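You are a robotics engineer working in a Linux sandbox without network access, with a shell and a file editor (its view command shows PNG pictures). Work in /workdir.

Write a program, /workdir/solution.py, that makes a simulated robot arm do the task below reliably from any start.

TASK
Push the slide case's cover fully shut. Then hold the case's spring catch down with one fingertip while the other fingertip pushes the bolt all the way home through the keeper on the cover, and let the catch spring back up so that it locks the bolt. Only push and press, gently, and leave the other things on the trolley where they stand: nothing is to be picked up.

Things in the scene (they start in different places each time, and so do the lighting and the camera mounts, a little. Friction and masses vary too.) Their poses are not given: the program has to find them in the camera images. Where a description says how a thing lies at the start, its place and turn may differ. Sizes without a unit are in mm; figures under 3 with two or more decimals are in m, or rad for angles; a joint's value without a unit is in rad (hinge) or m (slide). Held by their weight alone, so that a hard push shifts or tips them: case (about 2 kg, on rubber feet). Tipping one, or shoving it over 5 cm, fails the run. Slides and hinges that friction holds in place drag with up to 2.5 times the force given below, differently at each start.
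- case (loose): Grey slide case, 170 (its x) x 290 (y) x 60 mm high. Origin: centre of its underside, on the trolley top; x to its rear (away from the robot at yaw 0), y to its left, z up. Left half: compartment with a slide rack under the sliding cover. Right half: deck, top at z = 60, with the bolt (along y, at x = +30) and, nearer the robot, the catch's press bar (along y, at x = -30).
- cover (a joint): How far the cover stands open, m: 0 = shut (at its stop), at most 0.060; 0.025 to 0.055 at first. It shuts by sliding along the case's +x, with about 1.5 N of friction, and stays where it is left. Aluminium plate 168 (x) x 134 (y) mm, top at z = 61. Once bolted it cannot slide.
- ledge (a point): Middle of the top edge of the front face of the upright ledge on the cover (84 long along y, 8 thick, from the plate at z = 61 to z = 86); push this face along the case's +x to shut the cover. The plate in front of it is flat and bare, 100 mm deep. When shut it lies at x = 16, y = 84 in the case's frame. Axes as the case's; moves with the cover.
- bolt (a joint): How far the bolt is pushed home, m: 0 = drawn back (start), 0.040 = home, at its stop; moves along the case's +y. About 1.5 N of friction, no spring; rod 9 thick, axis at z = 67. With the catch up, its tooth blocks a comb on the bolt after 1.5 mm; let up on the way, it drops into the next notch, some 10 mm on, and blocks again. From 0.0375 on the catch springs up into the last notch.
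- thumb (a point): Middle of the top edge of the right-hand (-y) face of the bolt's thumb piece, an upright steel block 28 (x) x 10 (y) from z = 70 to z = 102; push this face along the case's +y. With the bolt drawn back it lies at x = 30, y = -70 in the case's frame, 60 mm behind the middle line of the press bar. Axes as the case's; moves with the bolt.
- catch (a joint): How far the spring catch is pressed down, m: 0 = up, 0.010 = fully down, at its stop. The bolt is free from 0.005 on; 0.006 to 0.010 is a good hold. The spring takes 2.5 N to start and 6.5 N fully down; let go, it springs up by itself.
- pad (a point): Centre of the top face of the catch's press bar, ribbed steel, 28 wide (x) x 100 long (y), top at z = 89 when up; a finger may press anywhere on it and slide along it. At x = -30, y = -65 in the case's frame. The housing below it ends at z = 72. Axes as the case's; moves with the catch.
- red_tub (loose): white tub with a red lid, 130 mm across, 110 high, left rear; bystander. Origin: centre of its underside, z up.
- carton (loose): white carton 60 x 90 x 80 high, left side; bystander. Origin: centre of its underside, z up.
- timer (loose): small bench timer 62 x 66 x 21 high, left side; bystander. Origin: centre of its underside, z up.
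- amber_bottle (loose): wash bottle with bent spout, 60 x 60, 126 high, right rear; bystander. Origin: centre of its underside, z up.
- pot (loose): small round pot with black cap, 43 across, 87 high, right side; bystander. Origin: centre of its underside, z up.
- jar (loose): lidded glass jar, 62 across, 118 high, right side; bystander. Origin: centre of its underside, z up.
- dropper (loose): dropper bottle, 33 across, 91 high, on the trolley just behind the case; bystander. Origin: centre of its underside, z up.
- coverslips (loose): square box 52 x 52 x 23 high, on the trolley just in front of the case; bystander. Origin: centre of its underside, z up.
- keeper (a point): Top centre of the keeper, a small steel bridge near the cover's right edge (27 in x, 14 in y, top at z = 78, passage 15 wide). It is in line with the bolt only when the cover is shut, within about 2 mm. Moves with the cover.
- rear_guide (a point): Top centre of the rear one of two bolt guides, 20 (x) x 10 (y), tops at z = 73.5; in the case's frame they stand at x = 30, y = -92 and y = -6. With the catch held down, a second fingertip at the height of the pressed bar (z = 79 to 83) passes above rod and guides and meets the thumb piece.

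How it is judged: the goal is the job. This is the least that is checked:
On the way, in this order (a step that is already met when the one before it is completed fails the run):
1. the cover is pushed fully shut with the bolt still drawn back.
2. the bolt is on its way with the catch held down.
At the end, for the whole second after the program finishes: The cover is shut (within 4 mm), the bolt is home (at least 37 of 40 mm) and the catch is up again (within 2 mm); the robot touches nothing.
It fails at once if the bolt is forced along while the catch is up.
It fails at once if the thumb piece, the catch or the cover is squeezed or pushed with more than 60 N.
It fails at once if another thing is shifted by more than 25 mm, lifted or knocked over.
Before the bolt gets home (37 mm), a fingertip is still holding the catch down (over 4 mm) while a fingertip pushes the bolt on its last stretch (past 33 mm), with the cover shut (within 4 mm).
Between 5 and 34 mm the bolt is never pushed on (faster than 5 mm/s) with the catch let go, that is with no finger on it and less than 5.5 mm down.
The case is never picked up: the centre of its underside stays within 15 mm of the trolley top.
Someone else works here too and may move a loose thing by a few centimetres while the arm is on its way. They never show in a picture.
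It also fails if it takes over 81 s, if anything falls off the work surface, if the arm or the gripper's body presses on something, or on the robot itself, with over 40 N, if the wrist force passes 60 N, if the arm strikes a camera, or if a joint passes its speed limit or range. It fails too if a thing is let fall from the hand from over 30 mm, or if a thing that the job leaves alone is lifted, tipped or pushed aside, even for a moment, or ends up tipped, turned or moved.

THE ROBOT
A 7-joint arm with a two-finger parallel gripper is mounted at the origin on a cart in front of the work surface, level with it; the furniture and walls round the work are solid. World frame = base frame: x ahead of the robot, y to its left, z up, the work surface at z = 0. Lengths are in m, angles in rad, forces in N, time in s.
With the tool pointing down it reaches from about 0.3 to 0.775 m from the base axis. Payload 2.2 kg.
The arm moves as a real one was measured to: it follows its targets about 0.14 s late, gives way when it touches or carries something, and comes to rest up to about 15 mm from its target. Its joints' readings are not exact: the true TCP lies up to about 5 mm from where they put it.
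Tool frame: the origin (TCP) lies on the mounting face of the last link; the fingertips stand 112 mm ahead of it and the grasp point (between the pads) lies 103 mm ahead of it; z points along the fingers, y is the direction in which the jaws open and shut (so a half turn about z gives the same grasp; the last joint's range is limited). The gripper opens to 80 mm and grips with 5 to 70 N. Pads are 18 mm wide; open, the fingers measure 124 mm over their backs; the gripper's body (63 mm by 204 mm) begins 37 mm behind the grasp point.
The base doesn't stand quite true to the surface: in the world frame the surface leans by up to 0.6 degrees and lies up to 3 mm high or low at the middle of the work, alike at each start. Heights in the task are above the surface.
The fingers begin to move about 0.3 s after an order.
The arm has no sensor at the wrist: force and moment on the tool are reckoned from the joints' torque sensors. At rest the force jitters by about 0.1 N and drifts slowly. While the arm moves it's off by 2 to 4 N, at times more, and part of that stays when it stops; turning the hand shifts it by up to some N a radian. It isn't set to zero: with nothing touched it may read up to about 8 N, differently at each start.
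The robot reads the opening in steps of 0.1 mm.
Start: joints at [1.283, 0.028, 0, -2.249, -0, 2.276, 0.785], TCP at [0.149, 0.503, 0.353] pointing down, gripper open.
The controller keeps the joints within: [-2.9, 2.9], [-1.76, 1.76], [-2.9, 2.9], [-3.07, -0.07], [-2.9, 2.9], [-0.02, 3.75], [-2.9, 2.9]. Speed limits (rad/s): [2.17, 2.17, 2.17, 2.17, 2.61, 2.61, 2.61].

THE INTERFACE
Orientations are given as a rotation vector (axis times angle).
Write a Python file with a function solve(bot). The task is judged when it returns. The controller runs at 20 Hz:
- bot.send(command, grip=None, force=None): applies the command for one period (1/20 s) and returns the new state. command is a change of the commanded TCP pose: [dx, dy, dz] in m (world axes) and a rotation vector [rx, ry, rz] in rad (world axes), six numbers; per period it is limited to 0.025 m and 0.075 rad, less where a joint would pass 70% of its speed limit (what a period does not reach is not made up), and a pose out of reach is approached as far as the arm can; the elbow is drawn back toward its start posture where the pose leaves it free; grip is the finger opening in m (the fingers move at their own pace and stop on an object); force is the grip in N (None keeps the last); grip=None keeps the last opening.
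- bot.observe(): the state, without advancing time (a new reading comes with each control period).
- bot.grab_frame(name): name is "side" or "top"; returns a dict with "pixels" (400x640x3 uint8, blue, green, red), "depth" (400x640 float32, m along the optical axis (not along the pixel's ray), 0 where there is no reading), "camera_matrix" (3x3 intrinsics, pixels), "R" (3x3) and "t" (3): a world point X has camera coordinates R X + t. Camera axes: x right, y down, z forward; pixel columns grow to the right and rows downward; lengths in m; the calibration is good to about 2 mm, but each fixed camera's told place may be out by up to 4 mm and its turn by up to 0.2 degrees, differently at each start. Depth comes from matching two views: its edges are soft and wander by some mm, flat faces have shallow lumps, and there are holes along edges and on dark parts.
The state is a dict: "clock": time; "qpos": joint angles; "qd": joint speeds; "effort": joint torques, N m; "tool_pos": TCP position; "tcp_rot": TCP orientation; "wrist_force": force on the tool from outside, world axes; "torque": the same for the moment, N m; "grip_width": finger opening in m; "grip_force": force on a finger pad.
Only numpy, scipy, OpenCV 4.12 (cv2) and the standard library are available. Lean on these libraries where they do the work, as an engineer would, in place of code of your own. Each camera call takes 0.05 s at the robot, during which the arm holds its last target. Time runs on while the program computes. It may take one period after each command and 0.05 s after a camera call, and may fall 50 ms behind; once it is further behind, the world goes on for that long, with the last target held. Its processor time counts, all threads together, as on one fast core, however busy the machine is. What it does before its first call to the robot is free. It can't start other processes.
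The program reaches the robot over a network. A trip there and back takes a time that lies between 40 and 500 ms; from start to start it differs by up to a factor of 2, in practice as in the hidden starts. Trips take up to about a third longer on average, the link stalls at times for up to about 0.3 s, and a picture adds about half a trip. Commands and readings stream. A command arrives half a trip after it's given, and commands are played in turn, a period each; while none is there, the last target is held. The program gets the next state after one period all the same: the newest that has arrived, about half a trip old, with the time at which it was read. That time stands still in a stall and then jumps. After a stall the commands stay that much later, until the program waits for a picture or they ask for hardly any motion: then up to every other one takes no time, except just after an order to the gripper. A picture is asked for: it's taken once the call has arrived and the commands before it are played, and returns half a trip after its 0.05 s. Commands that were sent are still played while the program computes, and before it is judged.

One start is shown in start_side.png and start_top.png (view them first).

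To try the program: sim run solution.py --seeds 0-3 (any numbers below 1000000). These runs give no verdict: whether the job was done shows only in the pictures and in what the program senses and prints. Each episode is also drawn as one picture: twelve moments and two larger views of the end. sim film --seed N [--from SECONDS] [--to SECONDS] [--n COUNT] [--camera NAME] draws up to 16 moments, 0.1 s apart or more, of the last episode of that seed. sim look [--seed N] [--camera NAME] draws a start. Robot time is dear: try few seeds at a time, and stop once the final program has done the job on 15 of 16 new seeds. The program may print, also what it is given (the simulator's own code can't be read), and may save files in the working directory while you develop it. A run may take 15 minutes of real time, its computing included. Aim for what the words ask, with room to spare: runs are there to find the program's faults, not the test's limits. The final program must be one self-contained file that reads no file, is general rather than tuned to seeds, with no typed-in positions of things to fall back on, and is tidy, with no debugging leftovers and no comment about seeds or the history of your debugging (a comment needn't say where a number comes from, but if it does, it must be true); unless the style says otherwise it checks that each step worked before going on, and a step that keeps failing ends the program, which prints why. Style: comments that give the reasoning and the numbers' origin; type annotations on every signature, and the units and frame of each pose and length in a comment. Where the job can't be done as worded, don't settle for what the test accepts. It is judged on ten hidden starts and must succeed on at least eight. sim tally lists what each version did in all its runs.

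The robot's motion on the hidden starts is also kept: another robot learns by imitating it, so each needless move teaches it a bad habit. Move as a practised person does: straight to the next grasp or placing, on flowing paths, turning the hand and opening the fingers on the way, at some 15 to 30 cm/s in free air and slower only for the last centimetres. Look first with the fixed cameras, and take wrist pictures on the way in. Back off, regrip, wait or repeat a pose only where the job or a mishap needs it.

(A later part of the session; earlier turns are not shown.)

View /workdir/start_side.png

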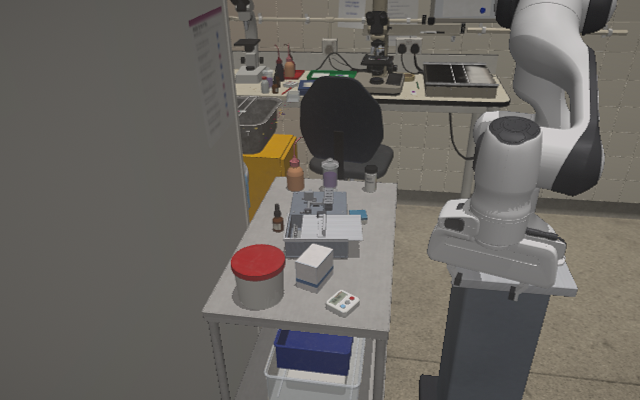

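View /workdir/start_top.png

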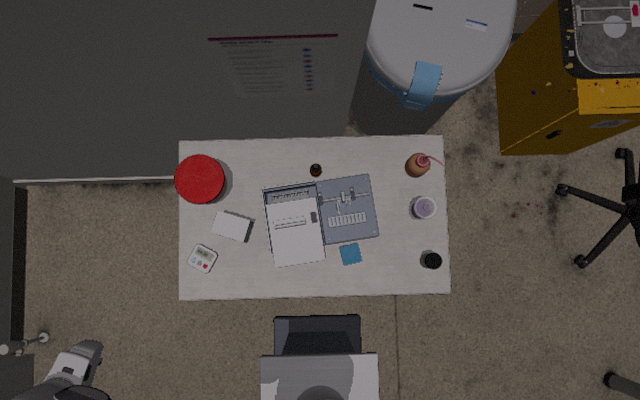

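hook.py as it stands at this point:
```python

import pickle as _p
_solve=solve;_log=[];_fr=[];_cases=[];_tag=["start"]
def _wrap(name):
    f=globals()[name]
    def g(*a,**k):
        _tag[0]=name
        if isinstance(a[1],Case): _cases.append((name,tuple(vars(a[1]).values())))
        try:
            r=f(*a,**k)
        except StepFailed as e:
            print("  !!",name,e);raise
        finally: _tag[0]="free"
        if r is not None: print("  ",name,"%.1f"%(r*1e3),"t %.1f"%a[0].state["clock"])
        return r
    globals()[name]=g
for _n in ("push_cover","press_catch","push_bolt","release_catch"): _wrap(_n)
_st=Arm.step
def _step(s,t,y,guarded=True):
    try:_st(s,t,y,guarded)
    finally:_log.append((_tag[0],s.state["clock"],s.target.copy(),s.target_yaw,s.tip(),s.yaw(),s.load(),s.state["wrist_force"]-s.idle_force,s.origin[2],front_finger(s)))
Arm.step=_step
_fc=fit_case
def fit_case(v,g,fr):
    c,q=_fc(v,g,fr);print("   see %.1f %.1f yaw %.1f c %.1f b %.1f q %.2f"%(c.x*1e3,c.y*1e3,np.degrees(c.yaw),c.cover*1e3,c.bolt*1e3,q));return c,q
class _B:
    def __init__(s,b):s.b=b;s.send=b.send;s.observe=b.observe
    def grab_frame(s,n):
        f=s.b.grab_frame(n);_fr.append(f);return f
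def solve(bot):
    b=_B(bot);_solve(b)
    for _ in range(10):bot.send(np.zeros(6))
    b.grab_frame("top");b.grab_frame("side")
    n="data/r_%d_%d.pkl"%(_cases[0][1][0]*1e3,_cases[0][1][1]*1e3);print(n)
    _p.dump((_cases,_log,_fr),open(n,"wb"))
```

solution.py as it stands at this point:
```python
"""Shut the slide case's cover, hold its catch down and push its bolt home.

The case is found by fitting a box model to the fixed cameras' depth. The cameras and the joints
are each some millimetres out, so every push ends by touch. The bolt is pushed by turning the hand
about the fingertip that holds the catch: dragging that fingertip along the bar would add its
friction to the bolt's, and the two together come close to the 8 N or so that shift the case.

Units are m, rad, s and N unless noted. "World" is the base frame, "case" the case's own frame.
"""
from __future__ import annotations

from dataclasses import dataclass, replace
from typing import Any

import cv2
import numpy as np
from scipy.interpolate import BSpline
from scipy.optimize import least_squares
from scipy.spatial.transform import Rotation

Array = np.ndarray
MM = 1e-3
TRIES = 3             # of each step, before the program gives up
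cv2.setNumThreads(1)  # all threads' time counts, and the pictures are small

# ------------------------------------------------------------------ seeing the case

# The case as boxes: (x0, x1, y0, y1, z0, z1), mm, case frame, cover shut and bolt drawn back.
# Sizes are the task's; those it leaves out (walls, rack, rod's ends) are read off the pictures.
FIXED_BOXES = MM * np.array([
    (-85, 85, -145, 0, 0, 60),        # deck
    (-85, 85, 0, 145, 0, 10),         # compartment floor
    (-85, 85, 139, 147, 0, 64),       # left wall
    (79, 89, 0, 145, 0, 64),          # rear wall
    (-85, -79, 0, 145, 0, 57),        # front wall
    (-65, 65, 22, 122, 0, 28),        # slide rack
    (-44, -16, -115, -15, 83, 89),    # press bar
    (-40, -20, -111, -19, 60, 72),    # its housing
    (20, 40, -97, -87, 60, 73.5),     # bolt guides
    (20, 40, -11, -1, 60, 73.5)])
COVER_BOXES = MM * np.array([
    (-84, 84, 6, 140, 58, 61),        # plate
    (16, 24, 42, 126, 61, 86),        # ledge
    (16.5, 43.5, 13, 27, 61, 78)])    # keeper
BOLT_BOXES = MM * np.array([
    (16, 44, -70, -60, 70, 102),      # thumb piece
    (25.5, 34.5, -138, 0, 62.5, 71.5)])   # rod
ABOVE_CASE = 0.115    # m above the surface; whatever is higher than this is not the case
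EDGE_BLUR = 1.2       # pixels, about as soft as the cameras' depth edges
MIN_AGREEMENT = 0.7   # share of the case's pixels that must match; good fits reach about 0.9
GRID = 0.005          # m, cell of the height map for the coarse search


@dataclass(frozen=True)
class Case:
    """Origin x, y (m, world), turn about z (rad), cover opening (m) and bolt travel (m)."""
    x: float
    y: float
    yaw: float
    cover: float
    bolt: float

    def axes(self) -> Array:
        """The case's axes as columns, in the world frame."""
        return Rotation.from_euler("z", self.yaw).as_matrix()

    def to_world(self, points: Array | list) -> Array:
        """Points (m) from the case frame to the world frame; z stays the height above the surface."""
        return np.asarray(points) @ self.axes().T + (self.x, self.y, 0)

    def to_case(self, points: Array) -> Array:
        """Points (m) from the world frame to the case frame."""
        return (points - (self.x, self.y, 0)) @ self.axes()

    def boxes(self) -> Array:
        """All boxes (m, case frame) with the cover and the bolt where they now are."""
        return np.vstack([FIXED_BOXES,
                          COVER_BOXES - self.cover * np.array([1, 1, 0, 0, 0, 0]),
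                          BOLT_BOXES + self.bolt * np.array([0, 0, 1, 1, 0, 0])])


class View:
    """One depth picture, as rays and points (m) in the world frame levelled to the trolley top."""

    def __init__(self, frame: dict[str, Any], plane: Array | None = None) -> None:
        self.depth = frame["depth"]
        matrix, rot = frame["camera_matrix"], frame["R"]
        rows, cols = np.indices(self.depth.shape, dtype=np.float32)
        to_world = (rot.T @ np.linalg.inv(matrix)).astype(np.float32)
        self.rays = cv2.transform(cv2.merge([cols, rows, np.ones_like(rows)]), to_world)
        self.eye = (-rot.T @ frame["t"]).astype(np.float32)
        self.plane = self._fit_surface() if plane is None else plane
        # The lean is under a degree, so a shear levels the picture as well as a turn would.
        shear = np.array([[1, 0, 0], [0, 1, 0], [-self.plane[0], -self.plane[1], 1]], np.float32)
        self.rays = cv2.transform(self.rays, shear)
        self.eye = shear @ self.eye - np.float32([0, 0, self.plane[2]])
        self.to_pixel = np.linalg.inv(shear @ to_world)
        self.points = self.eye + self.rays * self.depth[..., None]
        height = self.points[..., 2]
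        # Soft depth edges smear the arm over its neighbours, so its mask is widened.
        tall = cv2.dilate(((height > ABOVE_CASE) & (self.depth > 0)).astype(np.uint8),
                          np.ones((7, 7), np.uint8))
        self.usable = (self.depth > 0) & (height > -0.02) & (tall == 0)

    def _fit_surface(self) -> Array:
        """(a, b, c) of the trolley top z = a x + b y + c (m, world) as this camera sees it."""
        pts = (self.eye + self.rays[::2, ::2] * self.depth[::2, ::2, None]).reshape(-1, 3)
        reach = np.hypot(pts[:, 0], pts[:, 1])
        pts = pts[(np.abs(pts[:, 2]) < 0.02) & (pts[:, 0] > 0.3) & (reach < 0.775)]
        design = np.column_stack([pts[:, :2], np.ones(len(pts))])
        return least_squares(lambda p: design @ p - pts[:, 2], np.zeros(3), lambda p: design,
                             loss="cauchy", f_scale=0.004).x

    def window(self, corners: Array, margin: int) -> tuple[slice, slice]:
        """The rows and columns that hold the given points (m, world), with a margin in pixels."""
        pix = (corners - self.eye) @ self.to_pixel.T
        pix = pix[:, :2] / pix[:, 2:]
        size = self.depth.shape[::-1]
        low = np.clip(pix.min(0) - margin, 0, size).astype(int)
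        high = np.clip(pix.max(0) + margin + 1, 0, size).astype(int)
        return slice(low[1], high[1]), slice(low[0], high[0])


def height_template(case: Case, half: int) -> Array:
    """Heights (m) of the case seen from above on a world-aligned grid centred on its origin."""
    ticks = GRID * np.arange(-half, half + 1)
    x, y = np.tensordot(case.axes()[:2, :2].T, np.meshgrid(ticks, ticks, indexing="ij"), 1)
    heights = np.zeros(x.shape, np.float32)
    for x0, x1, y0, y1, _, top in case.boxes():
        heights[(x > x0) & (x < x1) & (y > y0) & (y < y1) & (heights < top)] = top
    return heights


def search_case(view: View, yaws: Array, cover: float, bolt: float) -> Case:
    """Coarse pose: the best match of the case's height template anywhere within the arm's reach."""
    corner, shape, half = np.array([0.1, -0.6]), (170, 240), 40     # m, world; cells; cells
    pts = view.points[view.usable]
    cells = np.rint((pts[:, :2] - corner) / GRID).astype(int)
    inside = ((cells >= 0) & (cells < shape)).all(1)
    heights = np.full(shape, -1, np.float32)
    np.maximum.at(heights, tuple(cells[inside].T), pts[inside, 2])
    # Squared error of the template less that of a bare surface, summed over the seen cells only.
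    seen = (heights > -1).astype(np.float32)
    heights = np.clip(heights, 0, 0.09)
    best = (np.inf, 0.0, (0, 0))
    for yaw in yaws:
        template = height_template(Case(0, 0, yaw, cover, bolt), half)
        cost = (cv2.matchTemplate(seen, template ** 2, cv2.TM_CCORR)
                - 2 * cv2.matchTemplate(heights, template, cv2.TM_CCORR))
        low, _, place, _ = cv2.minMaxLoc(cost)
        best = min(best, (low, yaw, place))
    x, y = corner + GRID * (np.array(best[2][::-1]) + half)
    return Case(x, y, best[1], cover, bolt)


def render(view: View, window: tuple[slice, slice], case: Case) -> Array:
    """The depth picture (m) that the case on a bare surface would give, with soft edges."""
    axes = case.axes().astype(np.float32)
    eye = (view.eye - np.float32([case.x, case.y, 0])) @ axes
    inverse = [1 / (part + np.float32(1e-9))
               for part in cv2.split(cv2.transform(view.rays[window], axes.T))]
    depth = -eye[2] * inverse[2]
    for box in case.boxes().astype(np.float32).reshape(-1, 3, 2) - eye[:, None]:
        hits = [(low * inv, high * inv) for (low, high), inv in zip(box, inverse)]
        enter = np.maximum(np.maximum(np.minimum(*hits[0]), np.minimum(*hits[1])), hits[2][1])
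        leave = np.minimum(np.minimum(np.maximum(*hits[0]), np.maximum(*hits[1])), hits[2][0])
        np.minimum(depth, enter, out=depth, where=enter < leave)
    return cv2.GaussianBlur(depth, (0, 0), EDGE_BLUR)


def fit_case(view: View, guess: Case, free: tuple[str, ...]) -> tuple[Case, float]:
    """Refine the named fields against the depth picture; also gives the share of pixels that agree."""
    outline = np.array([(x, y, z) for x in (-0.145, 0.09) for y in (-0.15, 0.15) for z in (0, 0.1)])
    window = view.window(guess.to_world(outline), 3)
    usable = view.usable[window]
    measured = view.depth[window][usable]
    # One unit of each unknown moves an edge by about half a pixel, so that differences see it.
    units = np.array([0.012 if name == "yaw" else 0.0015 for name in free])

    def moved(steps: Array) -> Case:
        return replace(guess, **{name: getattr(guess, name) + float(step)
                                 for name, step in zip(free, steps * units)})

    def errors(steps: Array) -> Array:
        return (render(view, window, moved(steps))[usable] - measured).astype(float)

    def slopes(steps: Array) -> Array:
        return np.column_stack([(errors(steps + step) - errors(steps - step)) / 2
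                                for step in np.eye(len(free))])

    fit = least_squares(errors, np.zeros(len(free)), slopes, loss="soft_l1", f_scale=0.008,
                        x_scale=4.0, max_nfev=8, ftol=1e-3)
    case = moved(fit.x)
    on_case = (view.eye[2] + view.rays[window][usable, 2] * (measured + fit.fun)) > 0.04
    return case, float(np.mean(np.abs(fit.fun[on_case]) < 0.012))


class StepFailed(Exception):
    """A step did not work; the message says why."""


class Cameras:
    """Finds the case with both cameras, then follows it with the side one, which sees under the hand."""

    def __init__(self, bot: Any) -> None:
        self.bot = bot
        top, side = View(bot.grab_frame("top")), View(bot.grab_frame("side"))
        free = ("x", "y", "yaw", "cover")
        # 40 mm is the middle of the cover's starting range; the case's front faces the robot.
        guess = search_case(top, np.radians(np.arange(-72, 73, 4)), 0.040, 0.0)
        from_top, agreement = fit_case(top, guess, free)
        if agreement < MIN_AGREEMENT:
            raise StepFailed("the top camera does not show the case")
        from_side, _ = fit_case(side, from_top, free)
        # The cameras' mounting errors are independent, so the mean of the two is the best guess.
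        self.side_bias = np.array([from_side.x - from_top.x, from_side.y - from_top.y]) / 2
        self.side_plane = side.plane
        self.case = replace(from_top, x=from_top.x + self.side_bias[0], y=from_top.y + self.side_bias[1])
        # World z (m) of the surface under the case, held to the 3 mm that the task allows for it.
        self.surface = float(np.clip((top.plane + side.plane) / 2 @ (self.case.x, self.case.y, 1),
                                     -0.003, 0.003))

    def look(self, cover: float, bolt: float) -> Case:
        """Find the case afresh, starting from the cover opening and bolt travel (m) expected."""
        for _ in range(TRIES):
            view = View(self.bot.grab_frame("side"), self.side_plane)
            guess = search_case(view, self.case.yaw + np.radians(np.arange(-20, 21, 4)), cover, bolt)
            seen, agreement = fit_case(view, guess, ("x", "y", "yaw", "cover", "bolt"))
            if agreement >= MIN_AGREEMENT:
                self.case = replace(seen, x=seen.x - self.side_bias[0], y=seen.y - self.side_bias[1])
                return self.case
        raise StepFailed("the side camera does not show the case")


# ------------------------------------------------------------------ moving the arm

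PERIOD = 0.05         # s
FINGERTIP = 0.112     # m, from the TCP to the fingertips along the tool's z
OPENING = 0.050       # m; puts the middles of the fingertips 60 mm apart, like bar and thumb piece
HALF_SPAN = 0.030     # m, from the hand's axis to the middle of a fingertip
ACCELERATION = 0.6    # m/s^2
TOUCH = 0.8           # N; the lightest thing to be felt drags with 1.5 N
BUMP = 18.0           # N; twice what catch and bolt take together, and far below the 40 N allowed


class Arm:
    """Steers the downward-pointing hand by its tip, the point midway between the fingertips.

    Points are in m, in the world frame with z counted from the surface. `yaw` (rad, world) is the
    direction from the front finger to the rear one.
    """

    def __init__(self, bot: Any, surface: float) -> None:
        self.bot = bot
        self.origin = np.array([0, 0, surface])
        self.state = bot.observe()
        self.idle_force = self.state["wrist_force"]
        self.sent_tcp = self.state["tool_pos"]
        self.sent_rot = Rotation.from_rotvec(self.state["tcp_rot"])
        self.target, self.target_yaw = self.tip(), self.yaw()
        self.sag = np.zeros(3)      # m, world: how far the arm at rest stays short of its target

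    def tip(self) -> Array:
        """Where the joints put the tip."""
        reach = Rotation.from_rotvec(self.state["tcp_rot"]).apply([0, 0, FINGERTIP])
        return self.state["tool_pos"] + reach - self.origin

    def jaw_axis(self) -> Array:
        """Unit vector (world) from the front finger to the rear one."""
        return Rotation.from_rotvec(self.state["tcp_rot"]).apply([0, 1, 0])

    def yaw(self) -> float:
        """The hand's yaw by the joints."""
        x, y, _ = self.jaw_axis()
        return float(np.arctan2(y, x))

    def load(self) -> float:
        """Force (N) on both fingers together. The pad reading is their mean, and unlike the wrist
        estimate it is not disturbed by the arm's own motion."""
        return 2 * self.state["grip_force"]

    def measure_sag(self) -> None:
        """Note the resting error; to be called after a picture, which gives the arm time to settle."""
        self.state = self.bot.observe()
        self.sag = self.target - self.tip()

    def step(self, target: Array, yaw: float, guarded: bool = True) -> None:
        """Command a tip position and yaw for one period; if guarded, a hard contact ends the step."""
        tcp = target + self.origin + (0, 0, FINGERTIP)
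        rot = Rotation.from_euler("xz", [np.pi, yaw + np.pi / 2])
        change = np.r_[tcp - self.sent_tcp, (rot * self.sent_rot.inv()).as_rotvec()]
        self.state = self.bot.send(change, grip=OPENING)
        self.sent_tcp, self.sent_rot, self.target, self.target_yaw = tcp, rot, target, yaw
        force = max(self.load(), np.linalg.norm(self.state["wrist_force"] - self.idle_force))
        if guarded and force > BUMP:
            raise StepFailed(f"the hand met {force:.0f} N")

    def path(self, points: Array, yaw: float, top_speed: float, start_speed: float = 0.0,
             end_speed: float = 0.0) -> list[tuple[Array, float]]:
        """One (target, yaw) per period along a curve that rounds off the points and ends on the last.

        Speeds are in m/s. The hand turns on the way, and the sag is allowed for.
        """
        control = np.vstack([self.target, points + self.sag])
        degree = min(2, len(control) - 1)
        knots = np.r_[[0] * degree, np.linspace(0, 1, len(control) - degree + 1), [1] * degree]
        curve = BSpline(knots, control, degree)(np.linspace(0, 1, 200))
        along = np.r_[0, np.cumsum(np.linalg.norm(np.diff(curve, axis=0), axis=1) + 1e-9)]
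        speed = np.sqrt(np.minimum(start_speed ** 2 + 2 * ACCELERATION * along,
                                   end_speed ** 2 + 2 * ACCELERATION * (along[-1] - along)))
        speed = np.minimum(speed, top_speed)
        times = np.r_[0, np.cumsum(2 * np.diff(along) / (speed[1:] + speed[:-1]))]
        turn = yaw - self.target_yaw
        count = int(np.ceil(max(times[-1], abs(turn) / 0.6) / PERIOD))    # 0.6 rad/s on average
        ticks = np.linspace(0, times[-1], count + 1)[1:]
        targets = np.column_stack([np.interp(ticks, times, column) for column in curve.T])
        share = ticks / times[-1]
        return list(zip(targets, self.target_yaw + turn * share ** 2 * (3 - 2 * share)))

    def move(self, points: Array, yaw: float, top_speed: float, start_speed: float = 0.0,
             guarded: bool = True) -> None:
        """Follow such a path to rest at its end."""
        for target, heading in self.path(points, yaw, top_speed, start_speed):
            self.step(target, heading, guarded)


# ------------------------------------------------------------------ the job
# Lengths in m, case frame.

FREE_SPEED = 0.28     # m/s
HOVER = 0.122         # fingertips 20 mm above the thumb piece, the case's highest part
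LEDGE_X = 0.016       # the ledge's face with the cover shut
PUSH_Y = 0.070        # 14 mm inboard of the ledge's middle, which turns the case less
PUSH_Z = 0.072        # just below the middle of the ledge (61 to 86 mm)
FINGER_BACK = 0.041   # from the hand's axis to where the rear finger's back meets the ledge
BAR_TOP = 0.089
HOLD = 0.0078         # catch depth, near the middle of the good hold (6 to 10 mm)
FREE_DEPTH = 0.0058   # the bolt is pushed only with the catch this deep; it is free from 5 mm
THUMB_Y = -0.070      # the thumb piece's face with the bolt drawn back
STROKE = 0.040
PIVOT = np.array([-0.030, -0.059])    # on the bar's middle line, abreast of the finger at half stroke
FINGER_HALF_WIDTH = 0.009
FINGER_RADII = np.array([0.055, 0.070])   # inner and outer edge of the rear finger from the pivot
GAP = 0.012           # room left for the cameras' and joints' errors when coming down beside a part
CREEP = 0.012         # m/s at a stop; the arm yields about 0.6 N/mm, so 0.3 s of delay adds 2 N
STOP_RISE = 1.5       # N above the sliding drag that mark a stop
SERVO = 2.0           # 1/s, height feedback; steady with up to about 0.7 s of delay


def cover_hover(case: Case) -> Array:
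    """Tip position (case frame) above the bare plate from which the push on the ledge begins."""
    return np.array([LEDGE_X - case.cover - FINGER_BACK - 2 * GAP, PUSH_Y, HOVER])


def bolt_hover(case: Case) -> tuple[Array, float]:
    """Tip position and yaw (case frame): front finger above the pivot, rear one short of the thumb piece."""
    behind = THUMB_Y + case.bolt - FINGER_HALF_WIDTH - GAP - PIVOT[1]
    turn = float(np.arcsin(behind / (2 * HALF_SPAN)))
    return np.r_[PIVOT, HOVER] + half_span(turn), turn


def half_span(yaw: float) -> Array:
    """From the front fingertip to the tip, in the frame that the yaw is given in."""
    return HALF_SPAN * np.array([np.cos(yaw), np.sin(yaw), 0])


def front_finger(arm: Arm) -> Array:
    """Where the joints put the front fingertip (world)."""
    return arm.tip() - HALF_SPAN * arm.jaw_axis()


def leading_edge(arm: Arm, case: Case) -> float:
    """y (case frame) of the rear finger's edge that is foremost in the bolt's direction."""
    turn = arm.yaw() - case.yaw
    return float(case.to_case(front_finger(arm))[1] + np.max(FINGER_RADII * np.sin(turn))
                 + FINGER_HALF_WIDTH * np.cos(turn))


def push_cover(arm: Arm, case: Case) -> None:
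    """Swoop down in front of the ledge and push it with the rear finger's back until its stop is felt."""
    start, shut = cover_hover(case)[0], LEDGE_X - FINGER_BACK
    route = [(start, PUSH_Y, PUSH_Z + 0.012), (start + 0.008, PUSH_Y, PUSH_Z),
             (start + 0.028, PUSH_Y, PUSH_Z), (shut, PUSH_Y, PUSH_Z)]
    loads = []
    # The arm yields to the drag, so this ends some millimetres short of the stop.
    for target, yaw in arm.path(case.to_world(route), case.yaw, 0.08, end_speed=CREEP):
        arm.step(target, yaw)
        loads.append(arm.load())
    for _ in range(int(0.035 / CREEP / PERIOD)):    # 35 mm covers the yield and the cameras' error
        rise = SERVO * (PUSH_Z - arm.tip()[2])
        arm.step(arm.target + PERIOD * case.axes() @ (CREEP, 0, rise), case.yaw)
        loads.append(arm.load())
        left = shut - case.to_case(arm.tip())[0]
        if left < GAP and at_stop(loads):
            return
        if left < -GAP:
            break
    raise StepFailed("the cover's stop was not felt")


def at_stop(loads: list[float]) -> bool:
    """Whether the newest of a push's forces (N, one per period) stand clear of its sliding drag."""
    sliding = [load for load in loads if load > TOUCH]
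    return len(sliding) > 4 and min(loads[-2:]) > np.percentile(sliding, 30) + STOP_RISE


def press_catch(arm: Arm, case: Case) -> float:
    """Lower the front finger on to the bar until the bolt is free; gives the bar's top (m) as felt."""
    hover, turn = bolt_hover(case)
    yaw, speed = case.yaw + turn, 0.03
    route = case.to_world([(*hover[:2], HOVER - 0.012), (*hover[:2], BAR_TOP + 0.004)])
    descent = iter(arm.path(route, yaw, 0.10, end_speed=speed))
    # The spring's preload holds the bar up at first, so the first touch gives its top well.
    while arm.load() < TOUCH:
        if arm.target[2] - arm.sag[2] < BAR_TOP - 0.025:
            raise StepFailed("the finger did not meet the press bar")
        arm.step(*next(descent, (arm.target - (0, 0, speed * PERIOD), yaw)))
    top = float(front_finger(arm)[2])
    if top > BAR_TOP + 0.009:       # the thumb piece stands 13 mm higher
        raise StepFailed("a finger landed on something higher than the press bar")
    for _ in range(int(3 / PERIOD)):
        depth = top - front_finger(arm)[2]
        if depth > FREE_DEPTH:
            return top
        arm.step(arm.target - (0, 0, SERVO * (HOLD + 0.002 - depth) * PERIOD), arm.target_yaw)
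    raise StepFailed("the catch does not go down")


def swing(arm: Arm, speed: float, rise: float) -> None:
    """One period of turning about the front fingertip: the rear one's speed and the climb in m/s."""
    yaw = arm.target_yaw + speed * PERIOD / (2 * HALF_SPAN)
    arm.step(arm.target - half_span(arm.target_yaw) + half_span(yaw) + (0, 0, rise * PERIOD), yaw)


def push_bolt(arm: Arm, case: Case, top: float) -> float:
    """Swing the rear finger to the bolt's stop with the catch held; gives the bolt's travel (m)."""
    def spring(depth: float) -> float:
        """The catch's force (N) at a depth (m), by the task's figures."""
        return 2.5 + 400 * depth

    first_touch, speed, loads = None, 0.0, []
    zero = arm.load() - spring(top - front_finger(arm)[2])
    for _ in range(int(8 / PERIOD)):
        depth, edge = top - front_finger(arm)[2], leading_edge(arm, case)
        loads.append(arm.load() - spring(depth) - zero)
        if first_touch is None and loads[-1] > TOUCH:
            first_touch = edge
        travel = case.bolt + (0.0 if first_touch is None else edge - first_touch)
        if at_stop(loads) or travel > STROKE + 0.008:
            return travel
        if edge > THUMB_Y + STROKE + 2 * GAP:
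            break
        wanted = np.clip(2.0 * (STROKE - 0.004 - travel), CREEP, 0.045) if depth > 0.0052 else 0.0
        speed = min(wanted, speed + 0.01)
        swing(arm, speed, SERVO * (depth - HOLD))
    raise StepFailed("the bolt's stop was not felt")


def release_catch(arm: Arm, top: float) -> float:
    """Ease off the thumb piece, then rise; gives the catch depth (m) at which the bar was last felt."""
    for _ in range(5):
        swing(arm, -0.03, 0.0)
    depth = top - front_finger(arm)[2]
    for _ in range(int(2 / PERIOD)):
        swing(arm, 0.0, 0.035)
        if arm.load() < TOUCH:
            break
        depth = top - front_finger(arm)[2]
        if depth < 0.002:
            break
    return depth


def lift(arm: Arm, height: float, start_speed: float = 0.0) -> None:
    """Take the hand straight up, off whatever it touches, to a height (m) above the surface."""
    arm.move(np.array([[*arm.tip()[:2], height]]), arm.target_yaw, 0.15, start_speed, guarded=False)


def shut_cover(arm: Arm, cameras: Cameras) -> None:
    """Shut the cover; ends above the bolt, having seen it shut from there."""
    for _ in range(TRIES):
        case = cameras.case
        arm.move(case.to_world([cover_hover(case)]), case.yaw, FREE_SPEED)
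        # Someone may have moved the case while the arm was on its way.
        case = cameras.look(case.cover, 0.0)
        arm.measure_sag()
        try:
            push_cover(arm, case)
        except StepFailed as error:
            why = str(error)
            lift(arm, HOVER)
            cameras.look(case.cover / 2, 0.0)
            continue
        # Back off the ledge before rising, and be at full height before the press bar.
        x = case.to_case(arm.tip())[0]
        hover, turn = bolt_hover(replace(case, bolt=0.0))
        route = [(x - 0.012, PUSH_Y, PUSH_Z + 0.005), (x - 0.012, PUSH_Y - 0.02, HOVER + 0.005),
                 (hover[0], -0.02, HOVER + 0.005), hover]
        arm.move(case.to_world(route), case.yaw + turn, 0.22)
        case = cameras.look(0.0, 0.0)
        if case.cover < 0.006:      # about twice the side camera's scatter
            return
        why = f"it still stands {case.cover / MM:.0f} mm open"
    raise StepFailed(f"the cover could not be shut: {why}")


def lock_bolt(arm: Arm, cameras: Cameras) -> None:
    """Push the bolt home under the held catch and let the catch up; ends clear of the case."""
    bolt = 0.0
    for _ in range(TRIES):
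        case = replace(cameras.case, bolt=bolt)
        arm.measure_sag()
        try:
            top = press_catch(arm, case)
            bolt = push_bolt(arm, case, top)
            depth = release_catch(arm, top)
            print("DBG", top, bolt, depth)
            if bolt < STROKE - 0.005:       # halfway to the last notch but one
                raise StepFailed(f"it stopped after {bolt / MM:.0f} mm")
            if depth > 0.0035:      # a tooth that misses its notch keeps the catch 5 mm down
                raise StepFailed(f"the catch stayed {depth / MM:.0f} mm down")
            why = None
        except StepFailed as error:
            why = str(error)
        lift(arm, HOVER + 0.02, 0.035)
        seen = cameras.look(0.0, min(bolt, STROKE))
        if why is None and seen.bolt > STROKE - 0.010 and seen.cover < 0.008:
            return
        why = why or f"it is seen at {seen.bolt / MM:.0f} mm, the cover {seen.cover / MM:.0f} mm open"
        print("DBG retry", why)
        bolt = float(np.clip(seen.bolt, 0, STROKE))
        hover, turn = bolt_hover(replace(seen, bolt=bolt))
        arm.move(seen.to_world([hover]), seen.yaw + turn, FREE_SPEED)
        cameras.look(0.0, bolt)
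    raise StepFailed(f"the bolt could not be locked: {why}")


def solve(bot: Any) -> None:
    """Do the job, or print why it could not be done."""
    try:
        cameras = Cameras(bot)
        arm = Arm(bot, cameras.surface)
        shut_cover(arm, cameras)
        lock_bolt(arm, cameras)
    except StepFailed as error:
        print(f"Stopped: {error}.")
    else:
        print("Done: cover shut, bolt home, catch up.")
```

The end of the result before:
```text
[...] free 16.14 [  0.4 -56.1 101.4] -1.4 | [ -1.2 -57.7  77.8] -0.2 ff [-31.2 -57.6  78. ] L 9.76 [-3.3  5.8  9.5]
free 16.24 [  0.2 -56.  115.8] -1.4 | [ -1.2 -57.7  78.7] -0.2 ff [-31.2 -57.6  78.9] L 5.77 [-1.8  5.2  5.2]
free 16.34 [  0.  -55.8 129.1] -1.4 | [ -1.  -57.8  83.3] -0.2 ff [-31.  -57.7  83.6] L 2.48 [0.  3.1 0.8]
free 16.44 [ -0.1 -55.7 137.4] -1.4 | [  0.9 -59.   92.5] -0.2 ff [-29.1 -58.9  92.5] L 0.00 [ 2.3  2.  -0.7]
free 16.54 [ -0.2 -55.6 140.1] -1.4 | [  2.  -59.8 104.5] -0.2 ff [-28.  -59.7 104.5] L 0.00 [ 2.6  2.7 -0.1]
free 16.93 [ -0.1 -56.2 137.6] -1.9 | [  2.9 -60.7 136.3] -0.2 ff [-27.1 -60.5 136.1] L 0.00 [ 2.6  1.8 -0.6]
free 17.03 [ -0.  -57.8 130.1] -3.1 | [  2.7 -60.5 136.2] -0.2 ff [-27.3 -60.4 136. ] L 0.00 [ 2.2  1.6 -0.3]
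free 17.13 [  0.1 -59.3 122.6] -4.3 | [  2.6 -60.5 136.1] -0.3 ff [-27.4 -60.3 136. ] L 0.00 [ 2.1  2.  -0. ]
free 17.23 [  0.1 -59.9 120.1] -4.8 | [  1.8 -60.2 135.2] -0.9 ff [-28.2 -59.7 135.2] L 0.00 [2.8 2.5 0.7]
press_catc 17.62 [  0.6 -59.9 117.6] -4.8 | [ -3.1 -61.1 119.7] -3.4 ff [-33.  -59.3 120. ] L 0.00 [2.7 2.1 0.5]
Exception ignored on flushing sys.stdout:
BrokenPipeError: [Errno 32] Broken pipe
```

```bash
cd /workdir; python3 - <<'E'
s=open("solution.py").read()
s=s.replace('BUMP = 18.0           # N; twice what catch and bolt take together, and far below the 40 N allowed','BUMP = 26.0           # N; over twice what catch and bolt take together, well below the 40 N allowed')
i=s.index("# ------------------------------------------------------------------ the job")
s=s[:i]+'''# ------------------------------------------------------------------ the job
# Lengths in m, case frame.

FREE_SPEED = 0.28     # m/s
HOVER = 0.122         # fingertips 20 mm above the thumb piece, the case's highest part
LEDGE_X = 0.016       # the ledge's face with the cover shut
PUSH_Y = 0.070        # 14 mm inboard of the ledge's middle, which turns the case less
PUSH_Z = 0.072        # just below the middle of the ledge (61 to 86 mm)
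FINGER_BACK = 0.041   # from the hand's axis to where the rear finger's back meets the ledge (measured)
BAR_TOP = 0.089
SPRING_START = 2.2    # N; the task's 2.5 N, as the finger reads it
SPRING_RATE = 400.0   # N/m: 4 N more over the catch's 10 mm
HOLD = 0.0075         # least catch depth aimed for; a good hold is 6 to 10 mm
THUMB_Y = -0.070      # the thumb piece's face with the bolt drawn back
STROKE = 0.040
PIVOT = np.array([-0.030, -0.062])    # on the bar's middle line, near the rear finger's y at half stroke
FINGER_HALF_WIDTH = 0.009
FINGER_RADII = np.array([0.055, 0.068])   # inner and outer edge of the rear finger from the pivot
GAP = 0.012           # room left for the cameras' and joints' errors
CREEP = 0.012         # m/s at a stop; the arm yields about 0.6 N/mm, so 0.3 s of delay adds 2 N
SERVO = 2.0           # 1/s, height feedback; slow enough for the link's and the arm's delay


class StopSensor:
    """Tells when a push has met a stop: the finger stands still and its force has risen.

    Neither sign will do alone. The finger also stands while the link stalls, and the force also
    rises when the catch bottoms out under the other finger.
    """

    def __init__(self) -> None:
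        self.readings: list[tuple[float, float, float]] = []

    def felt(self, arm: Arm, position: float) -> bool:
        """Take in the newest reading, with the finger's position (m) along the push."""
        now = arm.state["clock"]
        self.readings.append((now, position, arm.load()))
        times, positions, loads = np.array(self.readings).T
        # Under half of the creep's 1.2 mm in 0.1 s counts as standing.
        standing = position - np.interp(now - 0.1, times, positions) < 0.0005
        drag = loads[(times > now - 0.8) & (loads > TOUCH)]
        return bool(standing and len(drag) > 4 and loads[-1] > np.percentile(drag, 25) + 2.0)


def half_span(yaw: float) -> Array:
    """From the front fingertip to the tip (m), in the frame that the yaw is given in."""
    return HALF_SPAN * np.array([np.cos(yaw), np.sin(yaw), 0])


def front_finger(arm: Arm) -> Array:
    """Where the joints put the front fingertip (m, world)."""
    return arm.tip() - HALF_SPAN * arm.jaw_axis()


def leading_edge(arm: Arm, case: Case) -> float:
    """y (m, case frame) of the rear finger's edge that is foremost in the bolt's direction."""
    turn = arm.yaw() - case.yaw
    return float(case.to_case(front_finger(arm))[1] + np.max(FINGER_RADII * np.sin(turn))
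                 + FINGER_HALF_WIDTH * np.cos(turn))


def cover_hover(case: Case) -> Array:
    """Tip position (m, case frame) above the bare plate from which the push on the ledge begins."""
    return np.array([LEDGE_X - case.cover - FINGER_BACK - 2 * GAP, PUSH_Y, HOVER])


def bolt_hover(bolt: float) -> tuple[Array, float]:
    """Tip position (m) and yaw (rad), case frame, above the pivot and short of the thumb piece."""
    behind = THUMB_Y + bolt - FINGER_HALF_WIDTH - GAP - 0.003 - PIVOT[1]    # 3 mm for the finger's slant
    turn = float(np.arcsin(behind / (2 * HALF_SPAN)))
    return np.r_[PIVOT, HOVER] + half_span(turn), turn


def push_cover(arm: Arm, case: Case) -> None:
    """Swoop down in front of the ledge and push it with the rear finger's back until its stop is felt."""
    start, shut = cover_hover(case)[0], LEDGE_X - FINGER_BACK
    # The quick part ends 5 mm early, and the drag holds the arm back by about as much again.
    route = [(start, PUSH_Y, PUSH_Z + 0.012), (start + 0.004, PUSH_Y, PUSH_Z),
             (start + 0.018, PUSH_Y, PUSH_Z), (shut - 0.005, PUSH_Y, PUSH_Z)]
    quick = iter(arm.path(case.to_world(route), case.yaw, 0.08, end_speed=CREEP))
    stop = StopSensor()
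    while case.to_case(arm.target - arm.sag)[0] < shut + 2 * GAP:
        creep = case.axes() @ (CREEP, 0, SERVO * (PUSH_Z - arm.tip()[2]))
        arm.step(*next(quick, (arm.target + PERIOD * creep, case.yaw)))
        x = case.to_case(arm.tip())[0]
        if stop.felt(arm, x) and x > shut - GAP:
            return
    raise StepFailed("the cover's stop was not felt")


def press_catch(arm: Arm, case: Case, bolt: float) -> float:
    """Lower the front finger on to the bar until the bolt is free; gives the bar's top (m) as felt."""
    hover, turn = bolt_hover(bolt)
    yaw, speed = case.yaw + turn, 0.03
    route = case.to_world([(*hover[:2], HOVER - 0.012), (*hover[:2], BAR_TOP + 0.002)])
    quick = iter(arm.path(route, yaw, 0.10, end_speed=speed))
    depth, pressed = 0.0, 0
    # The spring's force tells the depth. Two readings running rule out the knock of first contact.
    while pressed < 2:
        if arm.target[2] - arm.sag[2] < BAR_TOP - 0.035:    # catch, arm's yield and height error
            raise StepFailed("the press bar was not felt")
        if arm.load() > TOUCH:
            speed = float(np.clip(4 * (HOLD + 0.001 - depth), CREEP, 0.03))
        arm.step(*next(quick, (arm.target - (0, 0, speed * PERIOD), yaw)))
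        depth = min((arm.load() - SPRING_START) / SPRING_RATE, HOLD)
        pressed = pressed + 1 if depth > 0.005 else 0
    top = float(front_finger(arm)[2] + depth)
    if abs(top - BAR_TOP) > GAP:    # a finger on the thumb piece would read some 20 mm too high
        raise StepFailed("a finger landed on something other than the press bar")
    return top


def swing(arm: Arm, speed: float, climb: float) -> None:
    """One period of turning about the front fingertip: the rear one's speed and the climb in m/s."""
    yaw = arm.target_yaw + speed * PERIOD / (2 * HALF_SPAN)
    arm.step(arm.target - half_span(arm.target_yaw) + half_span(yaw) + (0, 0, climb * PERIOD), yaw)


def push_bolt(arm: Arm, case: Case, top: float) -> None:
    """Swing the rear finger to the bolt's stop, holding the catch below the bar's top (m)."""
    stop, speed = StopSensor(), 0.0
    for _ in range(int(8 / PERIOD)):    # the swing takes about 2.5 s
        depth, edge = top - front_finger(arm)[2], leading_edge(arm, case)
        left = THUMB_Y + STROKE - edge
        if stop.felt(arm, edge) and edge > THUMB_Y - 0.005:
            if left > GAP:
                raise StepFailed(f"it is blocked {left / MM:.0f} mm from home")
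            return
        if left < -GAP:
            break
        wanted = np.clip(2.0 * (left - 0.005), CREEP, 0.045) if depth > 0.0055 else 0.0
        speed = min(wanted, speed + 0.01)
        # The joints' friction adds to or takes from the press as they change direction, so the
        # hand is only ever sent lower: at worst the catch then rests on its stop.
        swing(arm, speed, SERVO * min(depth - HOLD, 0.0))
    raise StepFailed("its stop was not felt")


def release_catch(arm: Arm, top: float) -> None:
    """Ease off the thumb piece and rise, feeling that the bar follows the finger up to its top (m)."""
    for count in range(int(2 / PERIOD)):
        swing(arm, -0.04 if count < 5 else 0.0, 0.04)
        depth = top - front_finger(arm)[2]
        if depth < 0.003:   # a tooth that misses its notch holds the catch nearly 5 mm down
            return
        if arm.load() < TOUCH:
            break
    raise StepFailed("the catch stayed down")


def lift(arm: Arm, height: float, start_speed: float = 0.0) -> None:
    """Take the hand straight up, off whatever it touches, to a height (m) above the surface."""
    above = np.r_[(arm.target - arm.sag)[:2], height]
    arm.move(above[None], arm.target_yaw, 0.15, start_speed, guarded=False)


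def shut_cover(arm: Arm, cameras: Cameras) -> None:
    """Shut the cover; ends above the bolt, having seen it shut from there."""
    for _ in range(TRIES):
        case = cameras.case
        arm.move(case.to_world([cover_hover(case)]), case.yaw, FREE_SPEED)
        # Someone may have moved the case while the arm was on its way.
        case = cameras.look(case.cover, 0.0)
        arm.measure_sag()
        try:
            push_cover(arm, case)
        except StepFailed as error:
            print(f"Cover: {error}.")
        # Back off the ledge before rising, and be at full height before the press bar.
        clear = case.to_case(arm.tip())[0] - 0.018
        hover, turn = bolt_hover(0.0)
        route = [(clear, PUSH_Y, PUSH_Z + 0.004), (clear, PUSH_Y - 0.02, HOVER + 0.005),
                 (hover[0], -0.02, HOVER + 0.005), hover]
        arm.move(case.to_world(route), case.yaw + turn, 0.22, start_speed=0.08)
        case = cameras.look(0.0, 0.0)
        if case.cover < 0.005:      # about twice the side camera's error
            return
    raise StepFailed(f"the cover still stands {case.cover / MM:.0f} mm open")


def lock_bolt(arm: Arm, cameras: Cameras) -> None:
    """Push the bolt home under the held catch and let the catch up; ends clear of the case."""
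    bolt = 0.0
    for attempt in range(TRIES):
        if attempt:
            hover, turn = bolt_hover(bolt)
            arm.move(cameras.case.to_world([hover]), cameras.case.yaw + turn, FREE_SPEED)
            cameras.look(0.0, bolt)
        arm.measure_sag()
        try:
            top = press_catch(arm, cameras.case, bolt)
            push_bolt(arm, cameras.case, top)
            release_catch(arm, top)
            why = ""
        except StepFailed as error:
            why = str(error)
        lift(arm, HOVER + 0.02, 0.04)
        seen = cameras.look(0.0, STROKE / 2 if why else STROKE)
        # The thumb piece is only ten pixels wide from the side, so this check is a coarse one.
        if not why and seen.bolt > STROKE - 0.008 and seen.cover < 0.006:
            return
        why = why or f"it is seen at {seen.bolt / MM:.0f} mm, the cover {seen.cover / MM:.0f} mm open"
        print(f"Bolt: {why}.")
        bolt = float(np.clip(seen.bolt, 0, STROKE))
    raise StepFailed(f"the bolt could not be locked: {why}")


def solve(bot: Any) -> None:
    """Do the job, or print why it could not be done."""
    arm = None
    try:
        cameras = Cameras(bot)
        arm = Arm(bot, cameras.surface)
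        shut_cover(arm, cameras)
        lock_bolt(arm, cameras)
        print("Done: cover shut, bolt home, catch up.")
    except StepFailed as error:
        print(f"Stopped: {error}.")
        if arm is not None and arm.tip()[2] < HOVER:
            lift(arm, HOVER + 0.02)
'''
open("solution.py","w").write(s)
h=open("hook.py").read()
h=h.replace('''        if r is not None: print("  ",name,"%.1f"%(r*1e3),"t %.1f"%a[0].state["clock"])''','''        A=a[0];c=Case(*_cases[-1][1]);L=[l for l in _log if l[0]==name]
        x=""
        if name=="push_bolt":
            d=[a[2]-l[9][2] for l in L[8:]];x="edge %.1f depth %.1f..%.1f"%(leading_edge(A,c)*1e3,min(d)*1e3,max(d)*1e3)
        print("  ",name,"t %.1f"%A.state["clock"],np.round(c.to_case(A.tip())*1e3,1),"ff",np.round(c.to_case(front_finger(A))*1e3,1),"" if r is None else "top %.1f surf %.1f"%(r*1e3,A.origin[2]*1e3),"maxL %.1f"%max(l[6] for l in L),x)''')
open("hook.py","w").write(h)
E
cat solution.py hook.py > dev.py; sim run dev.py --seeds 0-2
```

```text
seed 0: ran (14.11 s, 0.1 s of it while the program computed)
  peaks (forces smoothed over 0.04 s; joint_speed as a share of its limit): {'wrist_N': 12.97, 'joint_speed': 0.34}
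  printed:
       see 496.4 -53.5 yaw -2.6 c 51.3 b 0.0 q 0.97
       see 491.2 -52.6 yaw -2.5 c 49.3 b 0.0 q 0.89
       see 490.8 -52.2 yaw -2.5 c 49.8 b 6.5 q 0.89
       push_cover t 5.5 [-27.2  71.9  71.9] ff [-57.2  72.2  71.8]  maxL 7.0 
       see 490.5 -50.4 yaw -2.1 c -2.3 b -0.3 q 0.89
       press_catch t 8.2 [ -6.3 -75.2  81.5] ff [-31.9 -59.6  81.7] top 87.9 surf -3.0 maxL 4.7 
       push_bolt t 10.3 [  1.1 -50.8  78.1] ff [-27.2 -60.6  78.2]  maxL 12.8 edge -29.8 depth 9.4..9.9
       release_catch t 11.1 [  3.1 -54.3  85.8] ff [-25.8 -62.5  85.8]  maxL 14.7 
       see 489.8 -49.1 yaw -2.7 c -2.1 b 39.8 q 0.90
    Done: cover shut, bolt home, catch up.
    data/r_493_-52.pkl
seed 1: ran (15.01 s, 0.1 s of it while the program computed)
  peaks (forces smoothed over 0.04 s; joint_speed as a share of its limit): {'wrist_N': 17.22, 'joint_speed': 0.45}
  printed:
       see 543.9 10.6 yaw 25.2 c 33.1 b 0.0 q 0.98
       see 544.8 8.3 yaw 25.6 c 32.1 b 0.0 q 0.88
       see 544.5 7.6 yaw 25.1 c 32.8 b 1.4 q 0.91
       push_cover t 6.0 [-22.2  71.5  72.3] ff [-52.2  71.3  72.1]  maxL 7.1 
       see 543.6 7.7 yaw 25.7 c -1.9 b 3.9 q 0.92
       press_catch t 8.8 [ -4.7 -74.3  81.1] ff [-30.3 -58.6  81.4] top 87.9 surf -3.0 maxL 4.8 
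       push_bolt t 10.9 [  5.  -52.7  77.8] ff [-23.1 -63.2  77.9]  maxL 16.9 edge -31.0 depth 10.0..10.2
       release_catch t 11.8 [  6.9 -56.4  85.8] ff [-21.6 -65.7  85.7]  maxL 17.6 
       see 543.6 9.6 yaw 25.2 c -0.5 b 39.5 q 0.94
    Done: cover shut, bolt home, catch up.
    data/r_544_8.pkl
seed 2: ran (14.09 s, 0.05 s of it while the program computed)
  peaks (forces smoothed over 0.04 s; joint_speed as a share of its limit): {'wrist_N': 11.02, 'joint_speed': 0.31}
  printed:
       see 561.9 -67.3 yaw -16.4 c 42.4 b 0.0 q 0.97
       see 564.3 -64.1 yaw -16.7 c 44.0 b 0.0 q 0.91
       see 564.3 -66.3 yaw -16.7 c 43.3 b 5.4 q 0.95
       push_cover t 5.5 [-30.7  73.9  72.7] ff [-60.7  74.4  72.8]  maxL 6.9 
       see 563.9 -62.8 yaw -16.1 c 0.0 b 3.5 q 0.93
       press_catch t 8.3 [ -7.4 -75.9  81. ] ff [-32.9 -60.1  81.3] top 88.0 surf -3.0 maxL 4.9 
       push_bolt t 10.1 [ -1.9 -51.   78.9] ff [-30.7 -59.5  78.9]  maxL 12.3 edge -31.6 depth 9.0..9.5
       release_catch t 11.0 [  0.5 -54.8  86.4] ff [-28.7 -61.7  86.5]  maxL 13.0 
       see 563.8 -63.9 yaw -16.6 c -0.5 b 42.7 q 0.94
    Done: cover shut, bolt home, catch up.
    data/r_563_-67.pkl
seed 0 drawn, picture: /workdir/pics/film_10_0.png
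seed 1 drawn, picture: /workdir/pics/film_10_1.png
seed 2 drawn, picture: /workdir/pics/film_10_2.png
3 run
```

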